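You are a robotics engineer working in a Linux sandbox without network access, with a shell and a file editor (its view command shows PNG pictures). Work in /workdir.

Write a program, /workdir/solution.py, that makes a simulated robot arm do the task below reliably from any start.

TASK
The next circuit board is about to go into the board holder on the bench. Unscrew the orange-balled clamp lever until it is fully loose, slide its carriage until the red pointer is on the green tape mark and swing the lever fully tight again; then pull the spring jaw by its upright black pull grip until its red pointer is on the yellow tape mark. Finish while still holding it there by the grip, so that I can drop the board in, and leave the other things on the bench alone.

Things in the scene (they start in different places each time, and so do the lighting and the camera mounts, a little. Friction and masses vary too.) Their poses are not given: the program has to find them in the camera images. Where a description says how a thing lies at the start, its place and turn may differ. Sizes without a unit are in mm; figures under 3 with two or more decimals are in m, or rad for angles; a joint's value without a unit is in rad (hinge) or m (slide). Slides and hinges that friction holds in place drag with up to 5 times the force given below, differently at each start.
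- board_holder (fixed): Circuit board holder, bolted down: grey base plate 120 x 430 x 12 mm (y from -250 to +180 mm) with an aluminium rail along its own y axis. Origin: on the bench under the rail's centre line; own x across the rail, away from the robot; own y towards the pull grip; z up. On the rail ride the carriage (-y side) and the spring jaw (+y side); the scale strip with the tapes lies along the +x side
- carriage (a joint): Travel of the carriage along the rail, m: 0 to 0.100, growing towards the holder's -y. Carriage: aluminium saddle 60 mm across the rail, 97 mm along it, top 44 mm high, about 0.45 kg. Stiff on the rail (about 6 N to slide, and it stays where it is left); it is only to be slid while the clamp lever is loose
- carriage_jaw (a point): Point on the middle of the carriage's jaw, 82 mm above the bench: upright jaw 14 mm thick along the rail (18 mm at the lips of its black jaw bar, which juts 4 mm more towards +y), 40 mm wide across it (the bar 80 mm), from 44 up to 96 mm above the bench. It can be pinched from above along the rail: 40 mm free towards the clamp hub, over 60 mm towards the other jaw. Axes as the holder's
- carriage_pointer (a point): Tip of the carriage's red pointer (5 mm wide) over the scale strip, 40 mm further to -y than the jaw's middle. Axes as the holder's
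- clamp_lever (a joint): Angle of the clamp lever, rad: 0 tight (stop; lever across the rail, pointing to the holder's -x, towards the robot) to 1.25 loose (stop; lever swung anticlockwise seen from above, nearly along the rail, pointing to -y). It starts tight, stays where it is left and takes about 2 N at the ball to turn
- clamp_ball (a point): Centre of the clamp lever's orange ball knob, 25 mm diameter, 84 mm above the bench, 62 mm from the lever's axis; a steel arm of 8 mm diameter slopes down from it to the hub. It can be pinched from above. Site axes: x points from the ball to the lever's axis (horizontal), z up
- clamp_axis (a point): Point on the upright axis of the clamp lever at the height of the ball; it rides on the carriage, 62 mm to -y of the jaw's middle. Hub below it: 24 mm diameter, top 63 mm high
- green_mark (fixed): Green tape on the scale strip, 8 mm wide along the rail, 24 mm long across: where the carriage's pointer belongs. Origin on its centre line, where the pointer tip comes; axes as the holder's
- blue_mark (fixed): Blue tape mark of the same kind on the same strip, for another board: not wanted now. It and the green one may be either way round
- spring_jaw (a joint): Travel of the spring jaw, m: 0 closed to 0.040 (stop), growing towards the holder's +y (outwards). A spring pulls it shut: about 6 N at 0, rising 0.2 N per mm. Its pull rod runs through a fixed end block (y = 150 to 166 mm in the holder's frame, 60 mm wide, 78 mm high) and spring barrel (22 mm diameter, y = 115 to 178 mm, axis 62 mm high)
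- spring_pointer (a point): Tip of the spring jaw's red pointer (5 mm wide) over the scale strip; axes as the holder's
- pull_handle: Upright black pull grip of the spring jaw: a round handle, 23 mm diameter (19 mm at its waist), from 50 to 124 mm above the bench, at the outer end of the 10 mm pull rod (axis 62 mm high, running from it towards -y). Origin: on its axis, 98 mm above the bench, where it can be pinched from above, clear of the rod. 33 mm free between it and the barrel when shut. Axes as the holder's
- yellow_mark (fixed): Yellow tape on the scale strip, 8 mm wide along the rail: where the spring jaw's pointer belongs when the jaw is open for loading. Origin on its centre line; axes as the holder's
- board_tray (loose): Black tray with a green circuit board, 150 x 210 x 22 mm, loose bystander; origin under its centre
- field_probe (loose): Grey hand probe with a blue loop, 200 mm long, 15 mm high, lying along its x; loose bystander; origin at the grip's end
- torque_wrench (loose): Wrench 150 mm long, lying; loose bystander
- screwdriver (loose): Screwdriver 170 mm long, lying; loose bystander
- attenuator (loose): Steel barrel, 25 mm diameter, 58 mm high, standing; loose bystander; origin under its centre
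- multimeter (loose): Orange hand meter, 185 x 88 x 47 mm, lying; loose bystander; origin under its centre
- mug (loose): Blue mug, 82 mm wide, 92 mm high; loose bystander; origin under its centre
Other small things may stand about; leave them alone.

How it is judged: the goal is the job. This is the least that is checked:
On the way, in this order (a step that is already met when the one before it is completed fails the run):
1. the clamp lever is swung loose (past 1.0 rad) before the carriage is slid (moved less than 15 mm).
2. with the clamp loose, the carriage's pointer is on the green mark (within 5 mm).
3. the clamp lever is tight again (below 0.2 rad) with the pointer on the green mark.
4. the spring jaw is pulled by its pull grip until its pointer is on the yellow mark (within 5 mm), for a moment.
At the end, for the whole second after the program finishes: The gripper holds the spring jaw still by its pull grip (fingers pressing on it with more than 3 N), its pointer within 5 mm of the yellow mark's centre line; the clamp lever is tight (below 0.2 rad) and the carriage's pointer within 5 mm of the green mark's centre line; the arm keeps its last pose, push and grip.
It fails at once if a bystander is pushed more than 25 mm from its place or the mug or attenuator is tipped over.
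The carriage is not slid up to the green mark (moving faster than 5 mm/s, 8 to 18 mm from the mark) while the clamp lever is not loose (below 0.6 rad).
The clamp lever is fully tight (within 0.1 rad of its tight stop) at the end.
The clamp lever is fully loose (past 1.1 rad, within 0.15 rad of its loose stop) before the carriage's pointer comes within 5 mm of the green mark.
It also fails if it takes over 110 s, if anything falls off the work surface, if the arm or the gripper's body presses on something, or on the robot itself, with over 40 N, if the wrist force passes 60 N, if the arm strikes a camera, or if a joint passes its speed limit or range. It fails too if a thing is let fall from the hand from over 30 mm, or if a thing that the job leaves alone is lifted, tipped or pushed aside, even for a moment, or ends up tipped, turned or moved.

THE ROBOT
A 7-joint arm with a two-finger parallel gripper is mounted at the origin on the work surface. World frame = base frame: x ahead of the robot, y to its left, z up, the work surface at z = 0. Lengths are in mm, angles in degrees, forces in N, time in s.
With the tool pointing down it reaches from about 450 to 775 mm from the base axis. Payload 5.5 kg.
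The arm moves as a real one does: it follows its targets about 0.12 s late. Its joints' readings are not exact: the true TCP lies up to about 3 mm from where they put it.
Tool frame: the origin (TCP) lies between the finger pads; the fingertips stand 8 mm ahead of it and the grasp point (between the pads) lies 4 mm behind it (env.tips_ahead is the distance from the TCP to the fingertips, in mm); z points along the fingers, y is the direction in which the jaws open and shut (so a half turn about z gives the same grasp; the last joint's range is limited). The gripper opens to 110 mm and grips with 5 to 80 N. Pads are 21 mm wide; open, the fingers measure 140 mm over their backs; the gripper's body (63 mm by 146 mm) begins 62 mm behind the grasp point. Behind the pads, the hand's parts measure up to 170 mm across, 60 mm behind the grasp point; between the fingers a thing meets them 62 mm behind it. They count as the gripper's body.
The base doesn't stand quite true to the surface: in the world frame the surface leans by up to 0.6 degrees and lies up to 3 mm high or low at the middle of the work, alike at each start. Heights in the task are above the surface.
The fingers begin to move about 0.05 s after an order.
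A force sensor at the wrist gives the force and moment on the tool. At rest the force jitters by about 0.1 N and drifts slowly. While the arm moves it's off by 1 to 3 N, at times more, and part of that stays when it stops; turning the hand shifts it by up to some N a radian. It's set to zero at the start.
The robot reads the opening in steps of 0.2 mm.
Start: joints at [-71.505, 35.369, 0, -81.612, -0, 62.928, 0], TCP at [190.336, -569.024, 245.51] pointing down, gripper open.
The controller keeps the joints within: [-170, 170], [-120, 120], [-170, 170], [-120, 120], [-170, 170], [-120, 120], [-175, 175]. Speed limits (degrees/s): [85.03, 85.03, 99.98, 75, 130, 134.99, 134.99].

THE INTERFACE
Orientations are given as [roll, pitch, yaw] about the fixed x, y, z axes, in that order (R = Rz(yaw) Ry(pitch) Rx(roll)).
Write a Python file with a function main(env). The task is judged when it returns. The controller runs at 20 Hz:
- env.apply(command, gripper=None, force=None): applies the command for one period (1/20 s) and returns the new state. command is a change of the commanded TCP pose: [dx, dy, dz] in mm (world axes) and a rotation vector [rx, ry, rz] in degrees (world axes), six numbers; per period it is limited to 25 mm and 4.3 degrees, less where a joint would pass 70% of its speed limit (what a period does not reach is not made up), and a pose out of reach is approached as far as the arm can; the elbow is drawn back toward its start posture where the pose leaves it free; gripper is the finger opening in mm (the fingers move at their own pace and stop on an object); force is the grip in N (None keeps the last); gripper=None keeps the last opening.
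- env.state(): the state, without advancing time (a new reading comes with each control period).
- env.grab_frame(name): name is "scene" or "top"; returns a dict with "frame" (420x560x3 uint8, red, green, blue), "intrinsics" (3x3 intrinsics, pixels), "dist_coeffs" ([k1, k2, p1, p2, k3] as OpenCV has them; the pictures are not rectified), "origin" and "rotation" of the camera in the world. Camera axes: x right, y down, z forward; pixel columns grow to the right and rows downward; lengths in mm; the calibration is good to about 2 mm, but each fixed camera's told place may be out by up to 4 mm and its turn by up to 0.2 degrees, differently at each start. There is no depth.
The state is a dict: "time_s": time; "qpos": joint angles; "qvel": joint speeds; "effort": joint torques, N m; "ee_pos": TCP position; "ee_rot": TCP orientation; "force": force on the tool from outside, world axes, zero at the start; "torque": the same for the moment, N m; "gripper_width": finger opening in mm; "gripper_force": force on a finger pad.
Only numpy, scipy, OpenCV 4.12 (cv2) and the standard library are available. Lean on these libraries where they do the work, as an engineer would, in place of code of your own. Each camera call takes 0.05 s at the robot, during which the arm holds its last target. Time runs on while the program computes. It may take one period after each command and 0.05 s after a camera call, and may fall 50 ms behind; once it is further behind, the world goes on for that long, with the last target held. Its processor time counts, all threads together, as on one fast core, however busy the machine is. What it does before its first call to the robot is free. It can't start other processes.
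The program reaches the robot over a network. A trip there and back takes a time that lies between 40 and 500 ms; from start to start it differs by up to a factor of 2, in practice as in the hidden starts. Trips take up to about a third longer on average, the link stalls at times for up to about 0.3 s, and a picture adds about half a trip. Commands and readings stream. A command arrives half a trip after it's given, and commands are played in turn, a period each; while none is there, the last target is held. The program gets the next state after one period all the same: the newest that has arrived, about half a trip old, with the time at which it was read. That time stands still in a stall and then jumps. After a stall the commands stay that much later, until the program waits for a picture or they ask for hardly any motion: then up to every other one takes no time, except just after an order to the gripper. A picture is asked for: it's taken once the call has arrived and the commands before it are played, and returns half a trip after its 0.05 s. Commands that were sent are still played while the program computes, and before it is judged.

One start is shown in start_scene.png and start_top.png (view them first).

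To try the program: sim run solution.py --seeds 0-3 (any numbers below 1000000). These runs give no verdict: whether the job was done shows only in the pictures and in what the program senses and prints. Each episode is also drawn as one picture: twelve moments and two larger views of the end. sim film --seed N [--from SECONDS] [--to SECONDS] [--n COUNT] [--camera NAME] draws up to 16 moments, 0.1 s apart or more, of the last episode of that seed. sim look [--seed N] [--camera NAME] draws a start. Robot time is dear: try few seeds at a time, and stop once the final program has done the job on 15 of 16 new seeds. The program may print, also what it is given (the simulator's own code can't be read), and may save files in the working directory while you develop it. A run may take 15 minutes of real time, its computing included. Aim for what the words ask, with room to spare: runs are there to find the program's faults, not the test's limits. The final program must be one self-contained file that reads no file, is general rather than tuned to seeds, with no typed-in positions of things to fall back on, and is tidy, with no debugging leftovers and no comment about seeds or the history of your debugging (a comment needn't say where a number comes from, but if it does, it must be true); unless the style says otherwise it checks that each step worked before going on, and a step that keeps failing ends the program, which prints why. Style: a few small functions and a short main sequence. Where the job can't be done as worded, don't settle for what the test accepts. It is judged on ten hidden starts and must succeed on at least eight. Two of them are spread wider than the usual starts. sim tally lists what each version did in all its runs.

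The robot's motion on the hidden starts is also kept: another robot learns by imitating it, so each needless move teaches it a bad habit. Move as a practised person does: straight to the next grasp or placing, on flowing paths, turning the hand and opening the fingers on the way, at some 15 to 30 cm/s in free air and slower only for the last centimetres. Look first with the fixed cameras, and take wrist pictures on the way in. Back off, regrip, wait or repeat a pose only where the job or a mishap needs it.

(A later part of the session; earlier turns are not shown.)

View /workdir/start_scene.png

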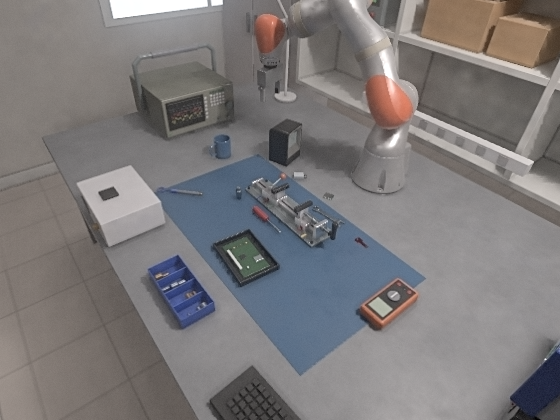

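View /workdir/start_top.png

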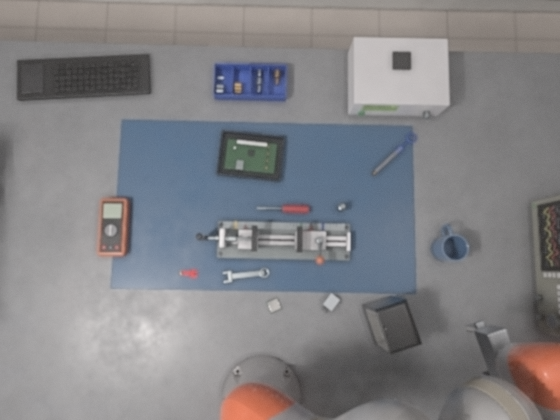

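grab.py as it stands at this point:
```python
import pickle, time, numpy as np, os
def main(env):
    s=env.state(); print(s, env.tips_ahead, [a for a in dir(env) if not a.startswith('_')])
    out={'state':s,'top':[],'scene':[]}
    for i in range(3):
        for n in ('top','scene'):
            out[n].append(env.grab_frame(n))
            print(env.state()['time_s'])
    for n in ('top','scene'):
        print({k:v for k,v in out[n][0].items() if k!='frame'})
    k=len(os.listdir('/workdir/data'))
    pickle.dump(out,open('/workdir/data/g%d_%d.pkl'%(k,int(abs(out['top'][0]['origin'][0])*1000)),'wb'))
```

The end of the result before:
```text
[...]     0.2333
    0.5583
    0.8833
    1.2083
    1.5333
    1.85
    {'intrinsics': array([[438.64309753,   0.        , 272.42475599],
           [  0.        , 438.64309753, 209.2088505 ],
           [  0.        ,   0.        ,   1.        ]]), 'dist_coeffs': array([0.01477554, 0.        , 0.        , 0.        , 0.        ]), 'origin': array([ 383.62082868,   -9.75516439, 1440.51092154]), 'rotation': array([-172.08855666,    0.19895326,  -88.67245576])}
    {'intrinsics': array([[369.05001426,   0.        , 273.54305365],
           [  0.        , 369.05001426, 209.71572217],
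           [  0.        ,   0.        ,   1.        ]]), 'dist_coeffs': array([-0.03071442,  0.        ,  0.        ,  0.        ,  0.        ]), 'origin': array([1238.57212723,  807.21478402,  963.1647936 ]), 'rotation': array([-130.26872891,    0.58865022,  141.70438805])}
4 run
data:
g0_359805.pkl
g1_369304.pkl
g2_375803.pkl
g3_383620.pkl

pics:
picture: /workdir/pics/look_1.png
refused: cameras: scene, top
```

```bash
cd /workdir; cat > view.py <<'E'
import pickle,glob,cv2,numpy as np
from scipy.spatial.transform import Rotation as R
def proj(c,P):
    Rm=R.from_euler('xyz',c['rotation'],degrees=True).as_matrix()
    q=(np.asarray(P,float).reshape(-1,3)-c['origin'])@Rm
    return cv2.projectPoints(q,np.zeros(3),np.zeros(3),c['intrinsics'],c['dist_coeffs'])[0].reshape(-1,2)
if __name__=='__main__':
  T=[];S=[]
  for f in sorted(glob.glob('data/g*.pkl')):
    d=pickle.load(open(f,'rb'))
    for n,L in(('top',T),('scene',S)):
        im=np.mean([c['frame'] for c in d[n]],0).astype(np.uint8)[:,:,::-1]
        print(n,np.std(d[n][0]['frame'].astype(float)-d[n][1]['frame'])/1.414)
        u,v=proj(d[n][0],[560,0,40])[0].astype(int)
        w,h=(110,55) if n=='top' else (75,60)
        L.append(cv2.resize(im[v-h:v+h,u-w:u+w],None,fx=7 if n=='top' else 6,fy=7 if n=='top' else 6,interpolation=cv2.INTER_CUBIC))
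  cv2.imwrite('t0.png',np.vstack(T[:2]));cv2.imwrite('t1.png',np.vstack(T[2:4]))
  cv2.imwrite('s.png',np.vstack([np.hstack(S[:2]),np.hstack(S[2:4])]))
E
python3 view.py
```

View /workdir/t0.png

View /workdir/t1.png

View /workdir/s.png

```text
top 1.3946823932899313
scene 1.7300431059582513
top 1.3509082221493975
scene 1.6850688176646542
top 1.3425672012247845
scene 1.7390317090665426
top 1.3706495944352497
scene 1.653877443791494
```

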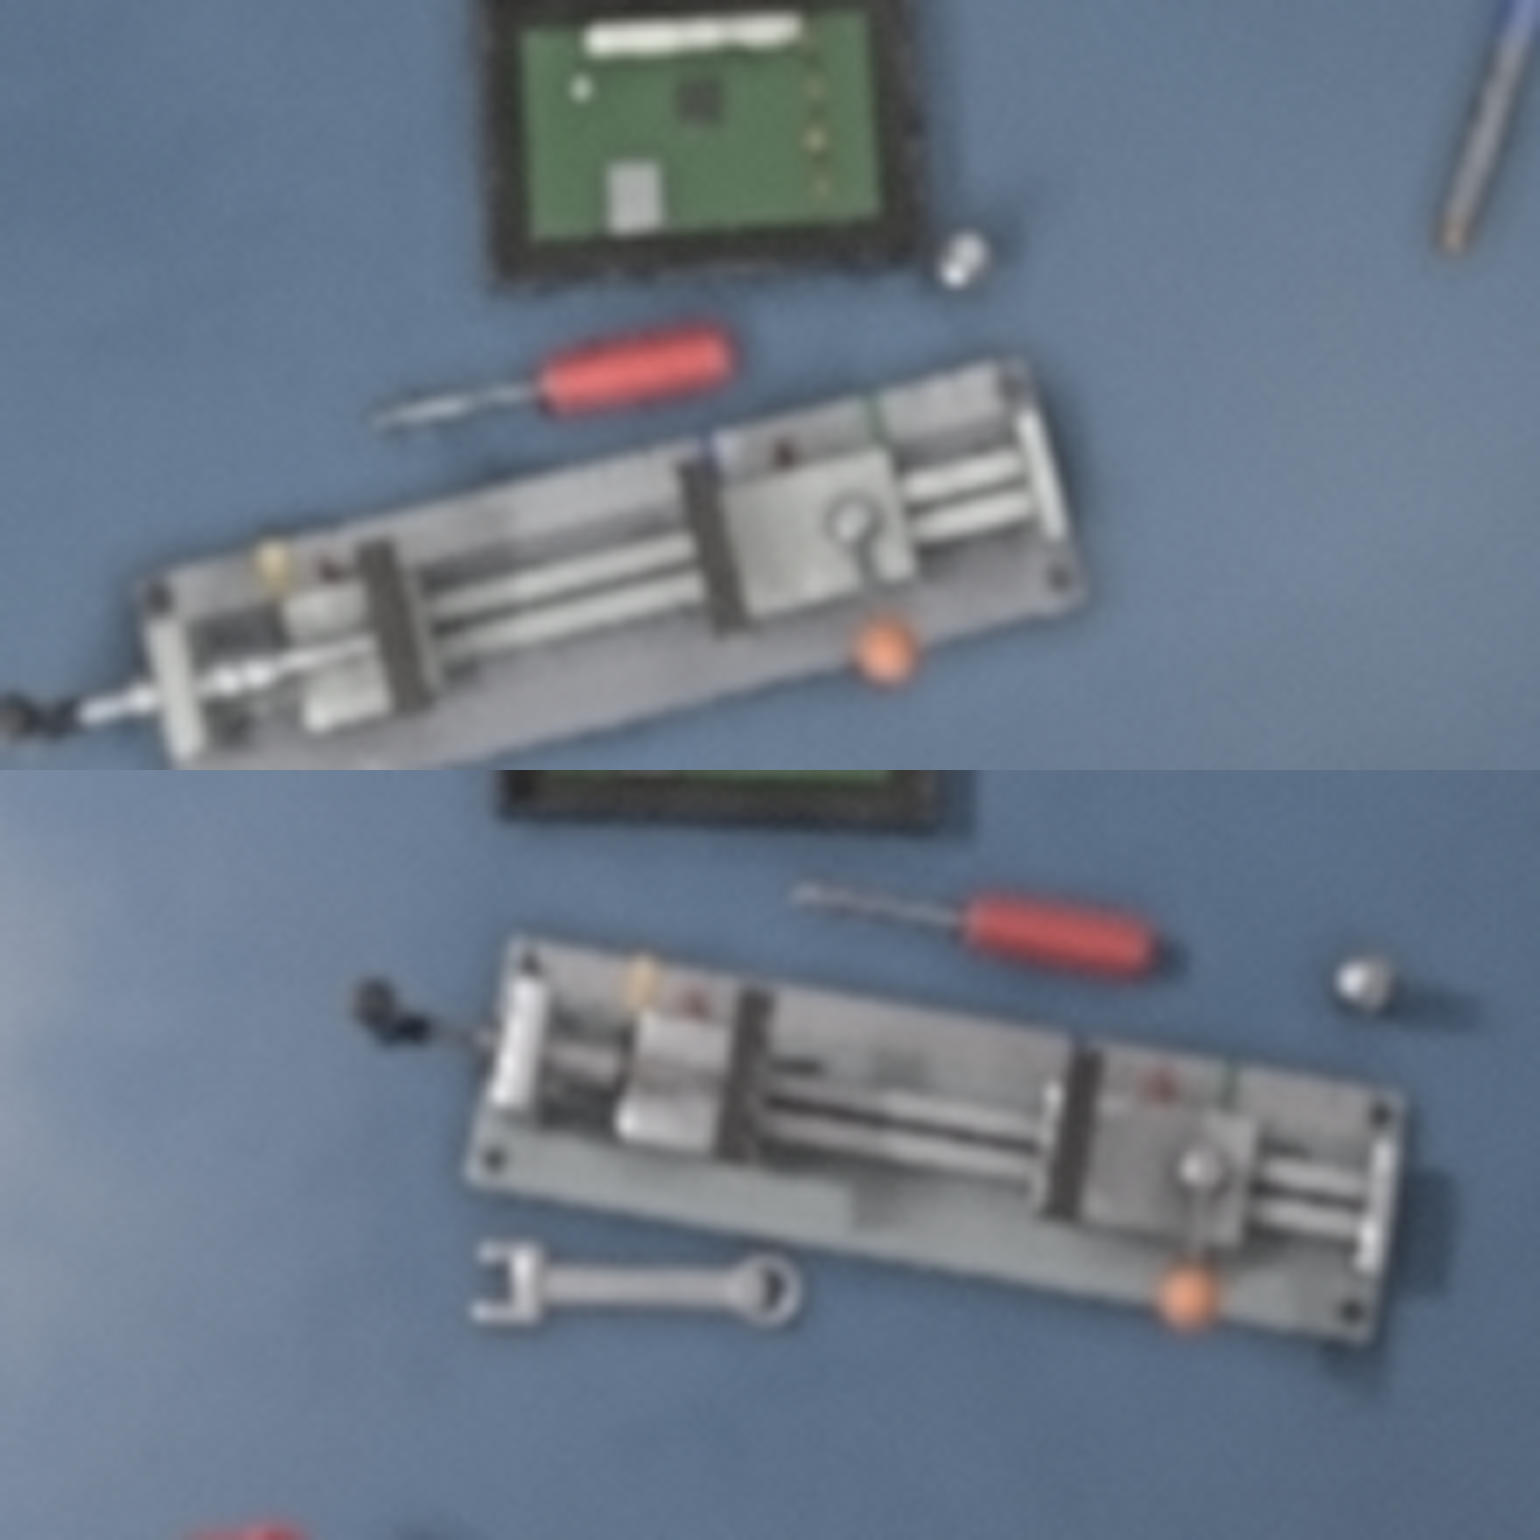

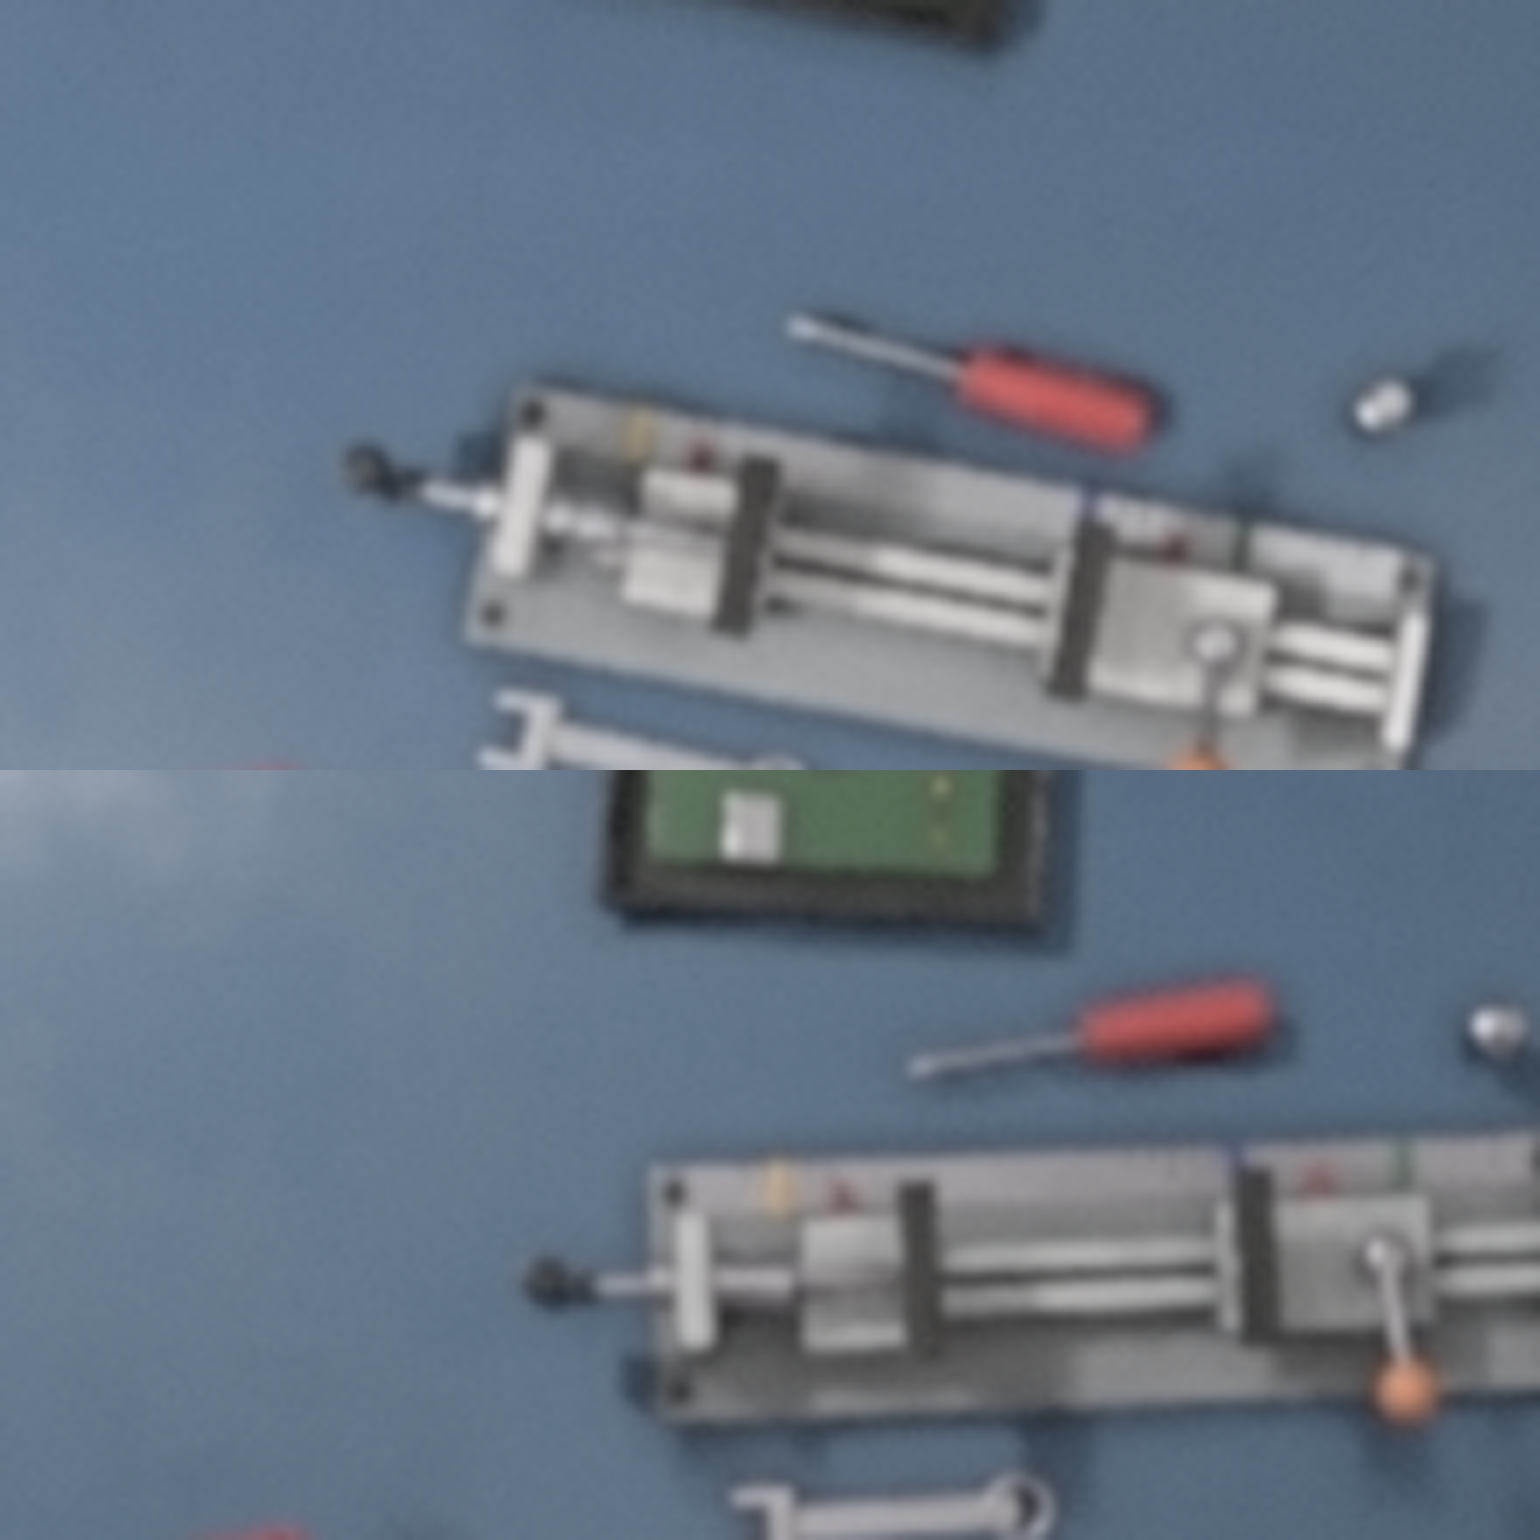

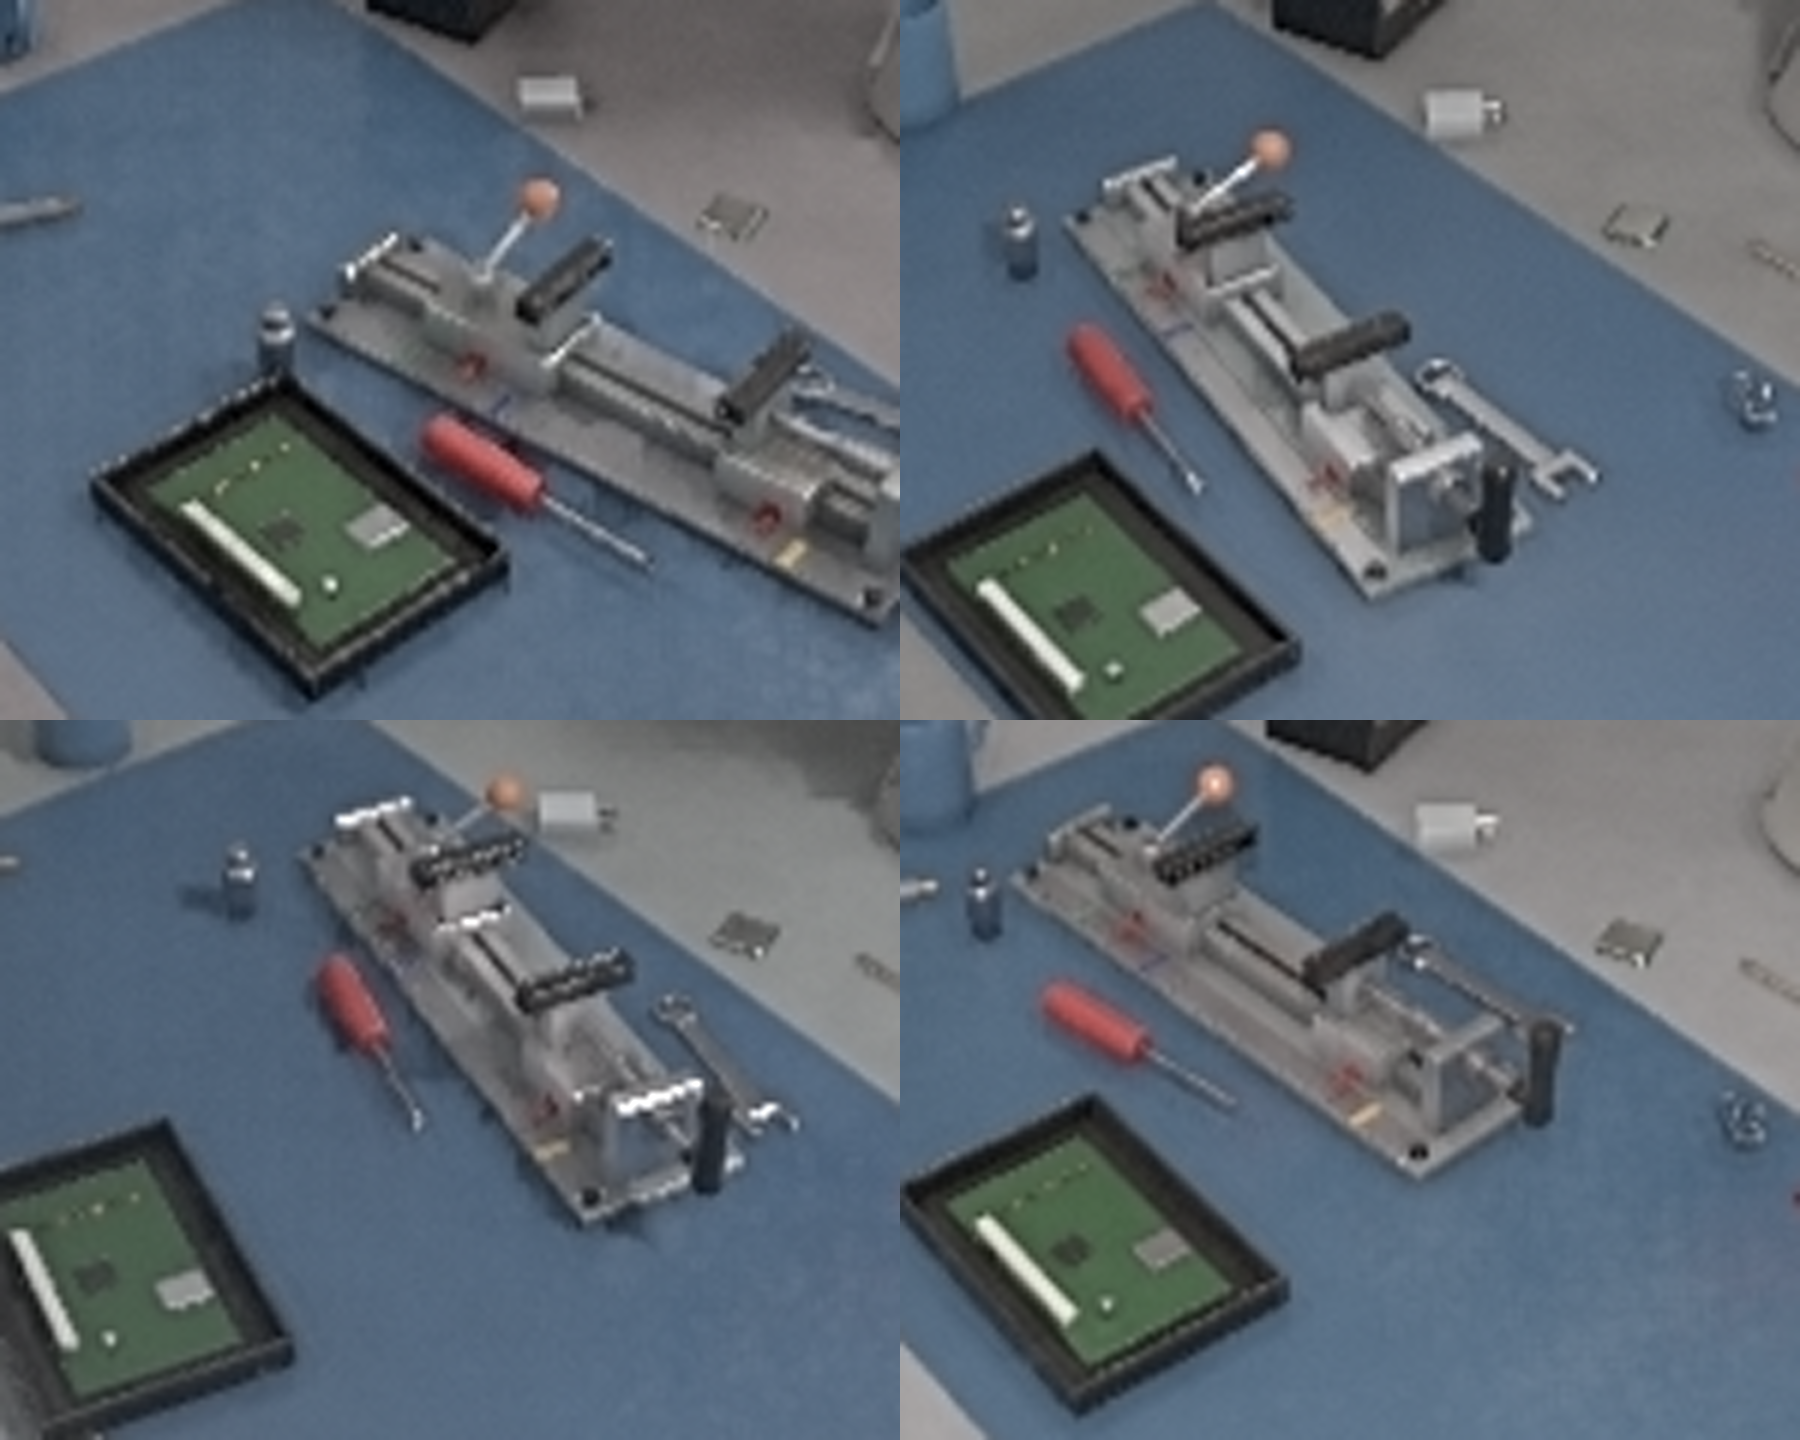

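```bash
cd /workdir; cat > grab.py <<'E'
import pickle, os
def main(env):
    out={n:[env.grab_frame(n)] for n in ('top','scene')}
    pickle.dump(out,open('/workdir/data/h%d.pkl'%(int(abs(out['top'][0]['origin'][0])*1000)),'wb'))
    print(int(abs(out['top'][0]['origin'][0])*1000), env.state()['time_s'])
E
sim run grab.py --seeds 4-19 | grep -v -e peaks -e printed | paste - -
cat > v2.py <<'E'
from view import *
fs=sorted(glob.glob('data/*.pkl'))
def rect(c,z,xs,ys):
    X,Y=np.meshgrid(xs,ys,indexing='ij')
    uv=proj(c,np.c_[X.ravel(),Y.ravel(),np.full(X.size,z)]).reshape(*X.shape,2).astype(np.float32)
    return cv2.remap(c['frame'],uv,None,cv2.INTER_CUBIC)
L=[rect(pickle.load(open(f,'rb'))['top'][0],12,np.arange(850,300,-2.),np.arange(480,-480,-2.))[:,:,::-1] for f in fs]
cv2.imwrite('a.png',np.vstack([np.hstack(L[i:i+4]) for i in range(0,20,4)]))
E
python3 v2.py
```

View /workdir/a.png

```text
seed 4: ran (1.78 s)	    361937 0.425
seed 5: ran (1.96 s)	    370569 0.5667
seed 6: ran (1.79 s)	    398324 0.425
seed 7: ran (1.75 s)	    359461 0.3917
seed 8: ran (1.74 s)	    390144 0.3917
seed 9: ran (1.77 s)	    368745 0.4083
seed 10: ran (1.8 s)	    396356 0.4333
seed 11: ran (1.97 s)	    367678 0.575
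seed 12: ran (1.73 s)	    379217 0.3833
seed 13: ran (1.91 s)	    394728 0.525
seed 14: ran (1.81 s)	    391118 0.4333
seed 15: ran (1.99 s)	    365967 0.5917
seed 16: ran (1.9 s)	    370618 0.5167
seed 17: ran (1.88 s)	    398854 0.5083
seed 18: ran (1.8 s)	    379581 0.4333
seed 19: ran (1.87 s)	    391672 0.5
16 run
```

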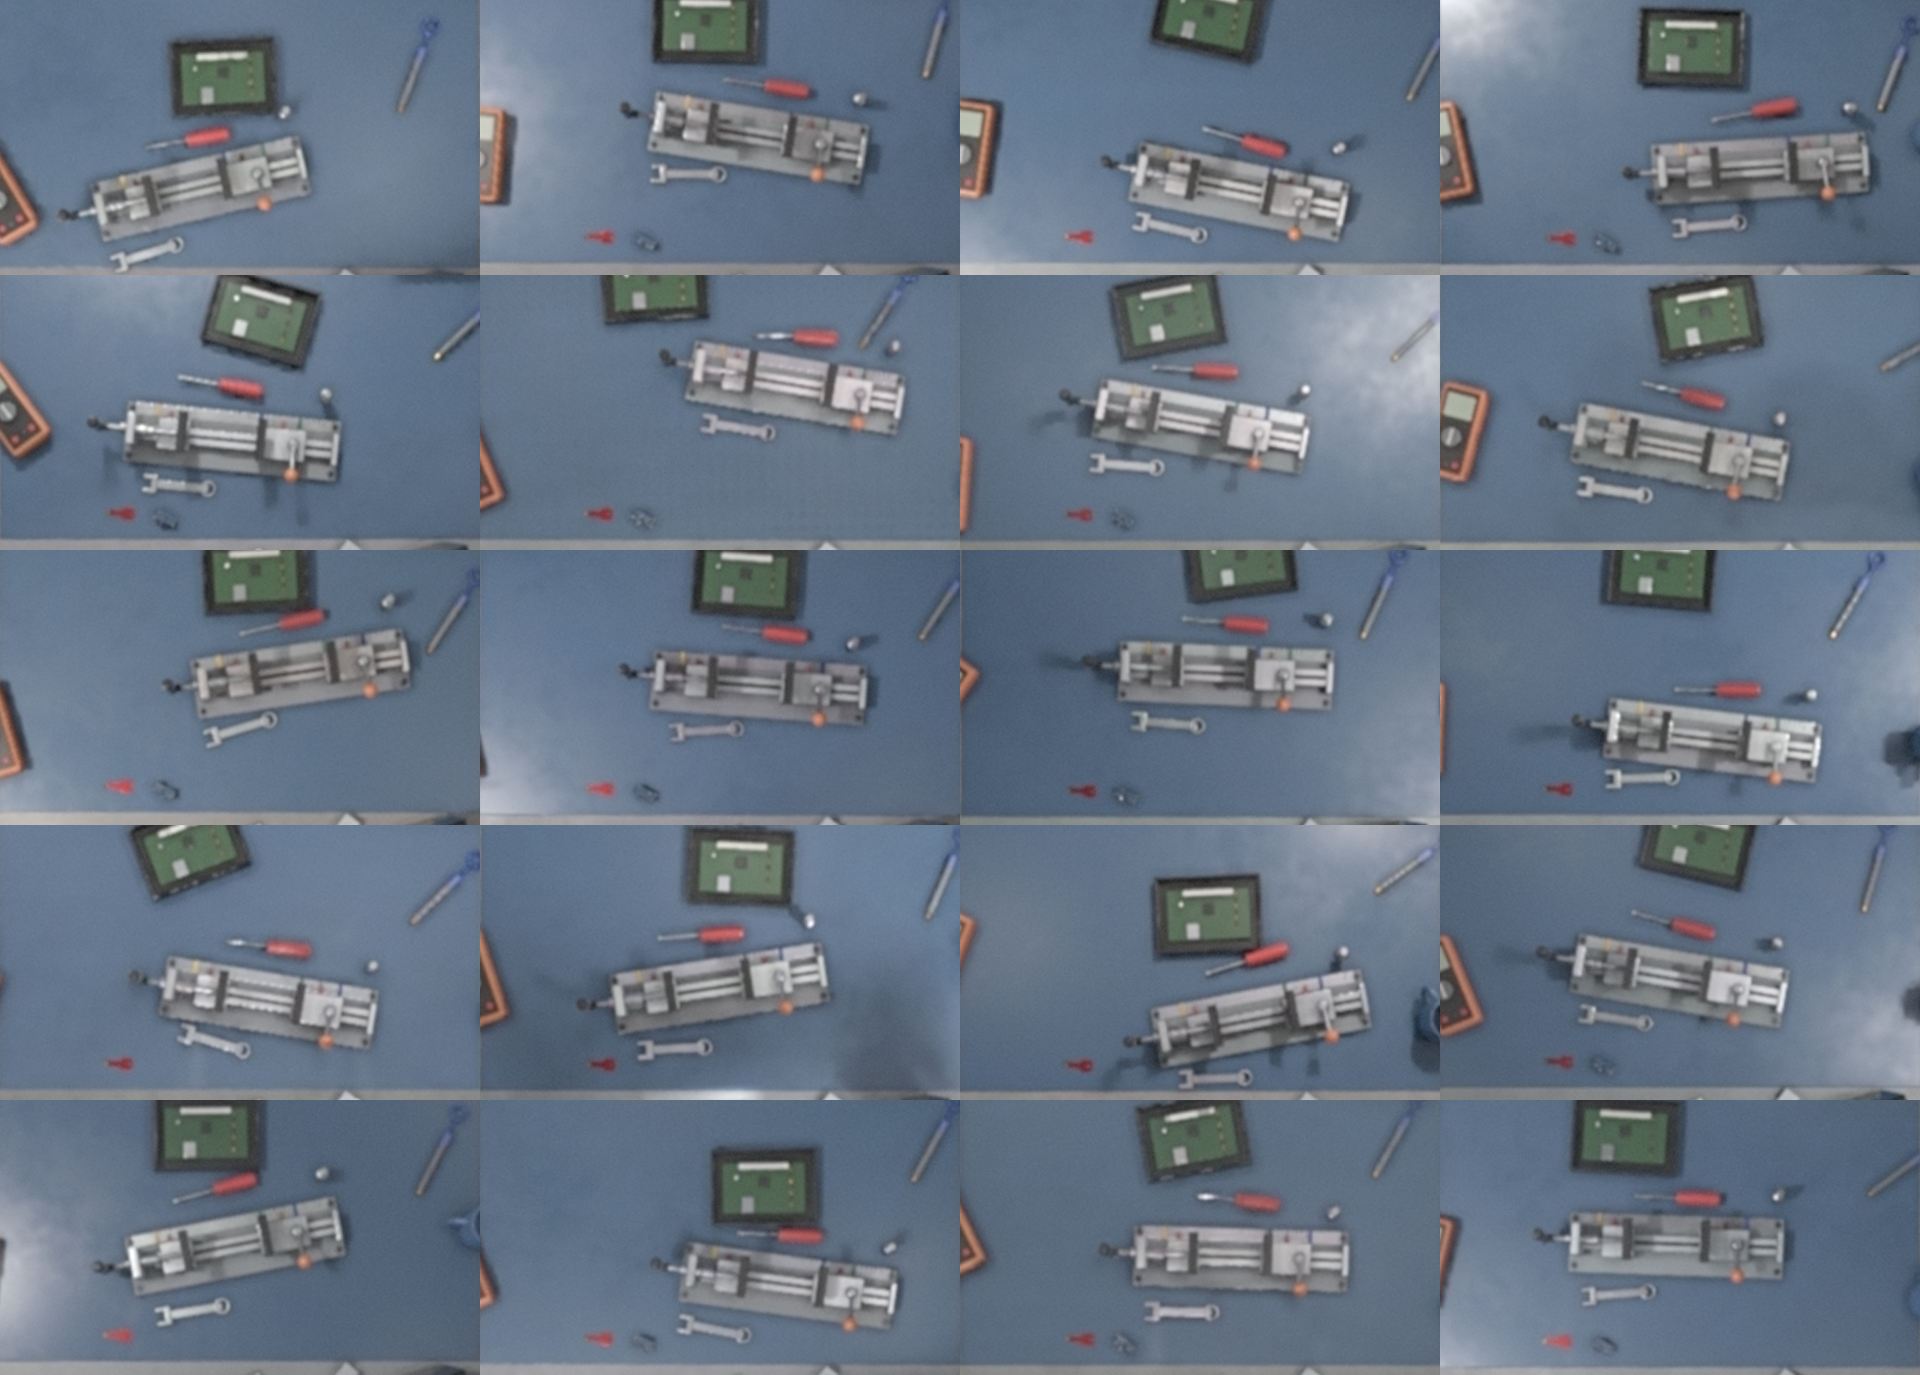

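```bash
cd /workdir; cat > p1.py <<'E'
from view import *
from scipy import optimize, ndimage
import time
fs=sorted(glob.glob('data/[gh]*.pkl'))
D=[pickle.load(open(f,'rb')) for f in fs]
def world(pose,P):
    P=np.asarray(P,float)
    return P@R.from_euler('z',pose[3]).as_matrix().T+pose[:3]
def grid(xs,ys,z):
    return np.stack(np.broadcast_arrays(np.asarray(xs,float)[:,None],np.asarray(ys,float)[None],z),-1)
def pj(c,P):
    q=(P-c['origin'])@R.from_euler('xyz',c['rotation'],degrees=True).as_matrix()
    n=q[...,:2]/q[...,2:]; r=(n**2).sum(-1,keepdims=True); K=c['intrinsics']
    return n*(1+c['dist_coeffs'][0]*r)*K[0,0]+K[:2,2]
def samp(c,P):
    return cv2.remap(c['frame'].astype(np.float32),pj(c,P).astype(np.float32),None,cv2.INTER_CUBIC)
def coarse(c):
    xs,ys=np.arange(150,950,4.),np.arange(-650,650,4.)
    im=samp(c,grid(xs,ys,12))
    g=np.clip((im[...,0]-im[...,2])/(im.sum(-1)/3+1),-.35,0).astype(np.float32)
    best=(-1,)
    G=grid(np.arange(-45,46)*4.,np.arange(-65,66)*4.,0)
    for a in np.radians(np.arange(-36,37,2)):
        L=np.abs(G@R.from_euler('z',a).as_matrix())
        inn=(L[...,0]<60)&(L[...,1]<215); out=(L[...,0]<80)&(L[...,1]<235)&~inn
        t=(inn/inn.sum()-out/out.sum()).astype(np.float32)
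        _,v,_,(j,i)=cv2.minMaxLoc(cv2.filter2D(g,-1,t))
        if v>best[0]: best=(v,xs[i],ys[j],a)
    v,x,y,a=best
    return np.array([x-35*np.sin(a),y+35*np.cos(a),0,a]),v
if __name__=='__main__':
    L=[];S=[]
    for d in D:
        t=time.time();p,v=coarse(d['top'][0]);print(p.round(2),v,time.time()-t)
        G=world(p,grid(np.arange(90,-90,-1.),np.arange(260,-270,-1.),14))
        L.append(samp(d['top'][0],G)[:,:,::-1]);S.append(samp(d['scene'][0],G)[:,:,::-1])
    cv2.imwrite('a.png',np.vstack([np.hstack(L[i:i+4]) for i in range(0,20,4)]))
    cv2.imwrite('b.png',np.vstack([np.hstack(S[i:i+4]) for i in range(0,20,4)]))
E
python3 p1.py
```

View /workdir/a.png

View /workdir/b.png

```text
[4.6672e+02 1.1224e+02 0.0000e+00 2.1000e-01] 0.24292394518852234 0.13187289237976074
[ 5.8008e+02 -4.3530e+01  0.0000e+00 -1.7000e-01] 0.2726772427558899 0.12242984771728516
[ 4.7328e+02 -4.3760e+01  0.0000e+00 -2.1000e-01] 0.2561247646808624 0.12392354011535645
[ 5.1156e+02 -1.2709e+02  0.0000e+00  7.0000e-02] 0.2774333953857422 0.12569642066955566
[ 5.2166e+02  5.2810e+01  0.0000e+00 -1.0000e-01] 0.2583715617656708 0.12326431274414062
[ 6.3208e+02 -1.1553e+02  0.0000e+00 -1.7000e-01] 0.24477161467075348 0.11981081962585449
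[ 5.5608e+02  3.2470e+01  0.0000e+00 -1.7000e-01] 0.19426600635051727 0.11890673637390137
[ 5.0408e+02  3.6470e+01  0.0000e+00 -1.7000e-01] 0.24302929639816284 0.11562490463256836
[ 6.0113e+02 -8.7340e+01  0.0000e+00  1.4000e-01] 0.26141631603240967 0.12319374084472656
[ 5.7644e+02 -4.3090e+01  0.0000e+00 -7.0000e-02] 0.26435714960098267 0.12432217597961426
[ 6.0322e+02 -1.5020e+01  0.0000e+00 -3.0000e-02] 0.25860875844955444 0.12518930435180664
[ 4.7487e+02 -3.1340e+01  0.0000e+00 -1.4000e-01] 0.2653205990791321 0.1307387351989746
[ 5.0008e+02 -2.3530e+01  0.0000e+00 -1.7000e-01] 0.23543226718902588 0.12740612030029297
[5.2113e+02 3.6660e+01 0.0000e+00 1.4000e-01] 0.2559635043144226 0.12940478324890137
[ 4.5992e+02 -8.7530e+01  0.0000e+00  1.7000e-01] 0.24840675294399261 0.12757420539855957
[ 5.4408e+02  3.6470e+01  0.0000e+00 -1.7000e-01] 0.24153858423233032 0.1276841163635254
[5.5192e+02 4.4470e+01 0.0000e+00 1.7000e-01] 0.24065285921096802 0.13163423538208008
[ 4.8287e+02 -1.0334e+02  0.0000e+00 -1.4000e-01] 0.2252223789691925 0.13205385208129883
[ 5.3522e+02 -4.7020e+01  0.0000e+00 -3.0000e-02] 0.22210530936717987 0.1206655502319336
[ 5.5922e+02  4.0980e+01  0.0000e+00 -3.0000e-02] 0.23536472022533417 0.12430882453918457
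[ WARN:0@3.484] global loadsave.cpp:1063 imwrite_ Unsupported depth image for selected encoder is fallbacked to CV_8U.
```

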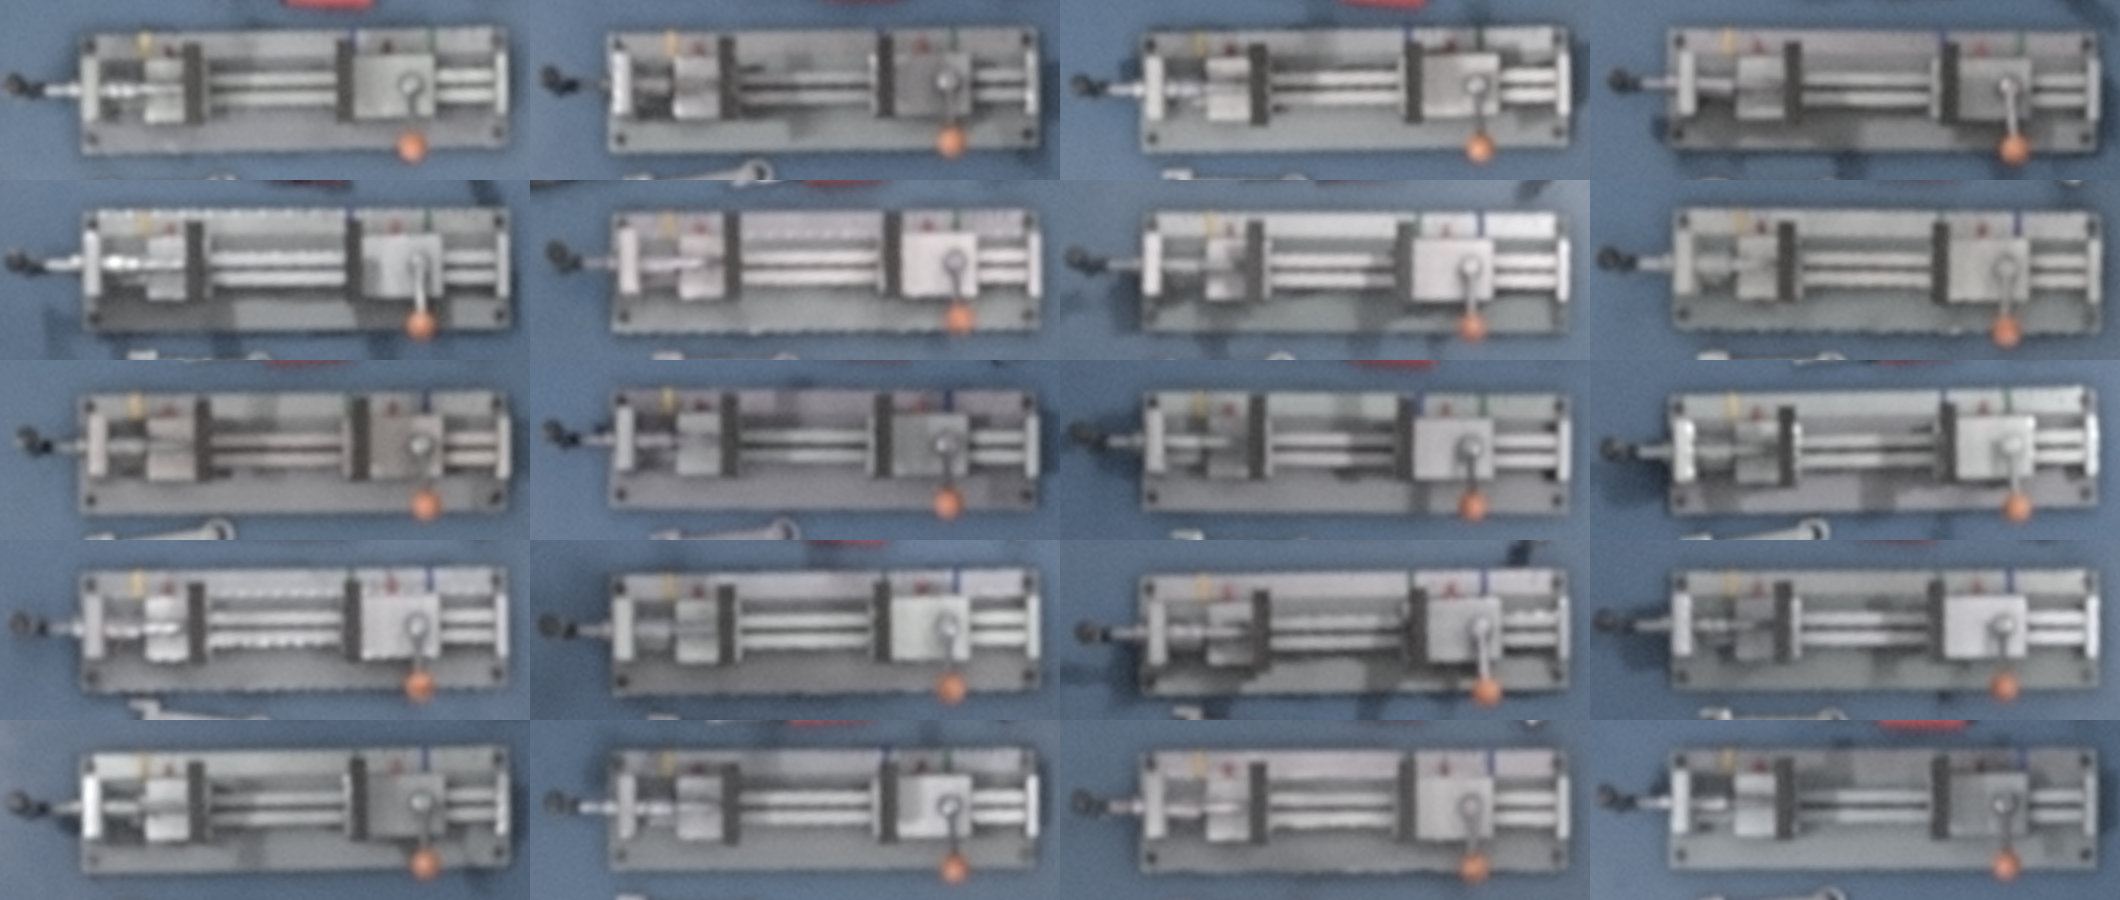

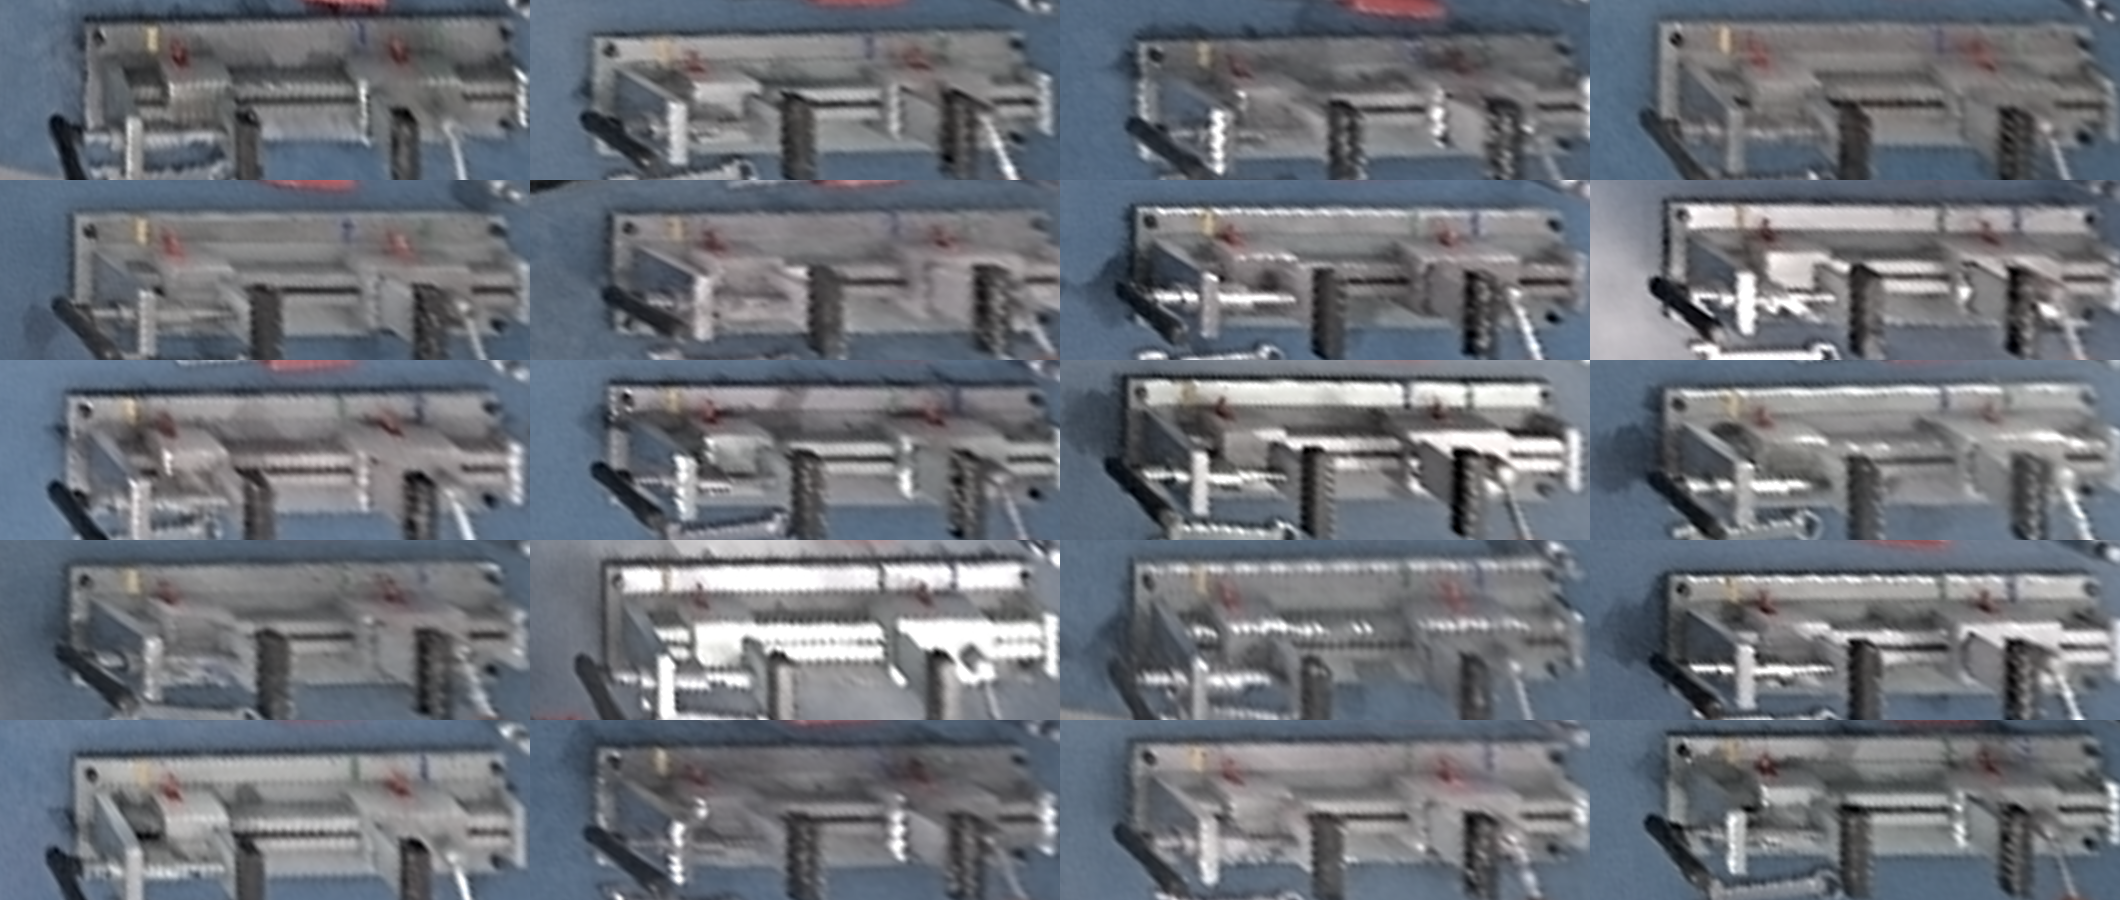

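```bash
cd /workdir; cat > p2.py <<'E'
from p1 import *
np.set_printoptions(suppress=True,precision=2,linewidth=170)
def dark(c,p,xs,ys,z):
    g=np.log(samp(c,world(p,grid(xs,ys,z))).mean(-1).clip(5)+10)
    return cv2.GaussianBlur(g,(0,0),5)-cv2.GaussianBlur(g,(0,0),2.5)
def peak(m,xs,ys):
    m=cv2.resize(m,None,fx=5,fy=5,interpolation=cv2.INTER_CUBIC)
    i,j=np.unravel_index(m.argmax(),m.shape); return xs[0]+(i-2)/5,ys[0]+(j-2)/5
if __name__=='__main__':
  A=[]
  for d in D:
    c=d['top'][0];p,v=coarse(c);r=[]
    for bx,by in((48,168),(-48,168),(48,-238),(-48,-238)):
        xs=np.arange(-20,21.)+bx;ys=np.arange(-20,21.)+by
        r+=peak(dark(c,p,xs,ys,15)[12:-12,12:-12],xs[12:],ys[12:])
    r=np.array(r).reshape(4,2);A.append(r);print(r.ravel(),r[0,0]-r[1,0],r[2,0]-r[3,0],r[0,1]-r[2,1],r[1,1]-r[3,1])
  print(np.median(A,0))
E
python3 p2.py
```

```text
[  43.4  169.4  -49.4  166.6   49.6 -235.6  -42.4 -237.4] 92.8 92.0 405.0 404.0
[  44.4  171.6  -48.8  169.4   50.4 -235.4  -43.6 -236.6] 93.19999999999999 94.0 407.0 406.0
[  44.6  169.6  -48.2  167.6   50.8 -236.4  -42.2 -236.8] 92.80000000000001 93.0 406.0 404.4
[  48.6  170.6  -43.8  171.6   45.4 -235.6  -47.6 -234.4] 92.4 93.0 406.2 406.0
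[  45.4  167.2  -48.4  165.    48.6 -237.8  -44.8 -238.8] 93.8 93.4 405.0 403.8
[  46.4  167.8  -46.6  166.    48.4 -237.2  -44.6 -237.2] 93.0 93.0 405.0 403.2
[  44.6  167.6  -46.2  167.6   41.8 -239.2  -49.8 -234.6] 90.80000000000001 91.6 406.79999999999995 402.2
[  48.6  166.4  -43.6  166.6   43.4 -240.6  -46.6 -239.4] 92.2 90.0 407.0 406.0
[  42.6  170.6  -50.4  169.4   46.6 -235.6  -47.4 -235.4] 93.0 94.0 406.2 404.8
[  49.4  168.6  -44.4  169.2   47.4 -236.2  -44.8 -235.8] 93.8 92.19999999999999 404.79999999999995 405.0
[  47.2  167.4  -47.2  167.8   43.4 -238.4  -50.4 -236.4] 94.4 93.8 405.8 404.20000000000005
[  41.6  171.4  -50.8  169.2   49.6 -234.4  -42.8 -234.6] 92.4 92.4 405.8 403.79999999999995
[  44.4  169.4  -47.6  168.6   49.6 -235.4  -43.2 -236.4] 92.0 92.80000000000001 404.8 405.0
[  41.   170.2  -51.6  168.4   47.6 -236.6  -45.4 -238.2] 92.6 93.0 406.79999999999995 406.6
[  41.4  170.6  -51.4  169.8   47.2 -235.6  -44.6 -235.8] 92.8 91.80000000000001 406.2 405.6
[  45.6  168.4  -46.6  167.6   47.8 -237.6  -44.6 -235.4] 92.2 92.4 406.0 403.0
[  42.4  169.8  -49.6  165.6   51.2 -237.2  -41.8 -237.6] 92.0 93.0 407.0 403.2
[  45.6  171.8  -45.4  168.6   48.6 -233.6  -42.4 -246.4] 91.0 91.0 405.4 415.0
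[  45.8  169.6  -47.6  168.6   46.6 -236.4  -45.6 -235.6] 93.4 92.2 406.0 404.2
[  48.2  169.4  -44.4  169.2   49.2 -234.4  -44.2 -234.6] 92.6 93.4 403.8 403.79999999999995
[[  45.   169.5]
 [ -47.6  168.5]
 [  48.1 -236.3]
 [ -44.6 -236.4]]
```

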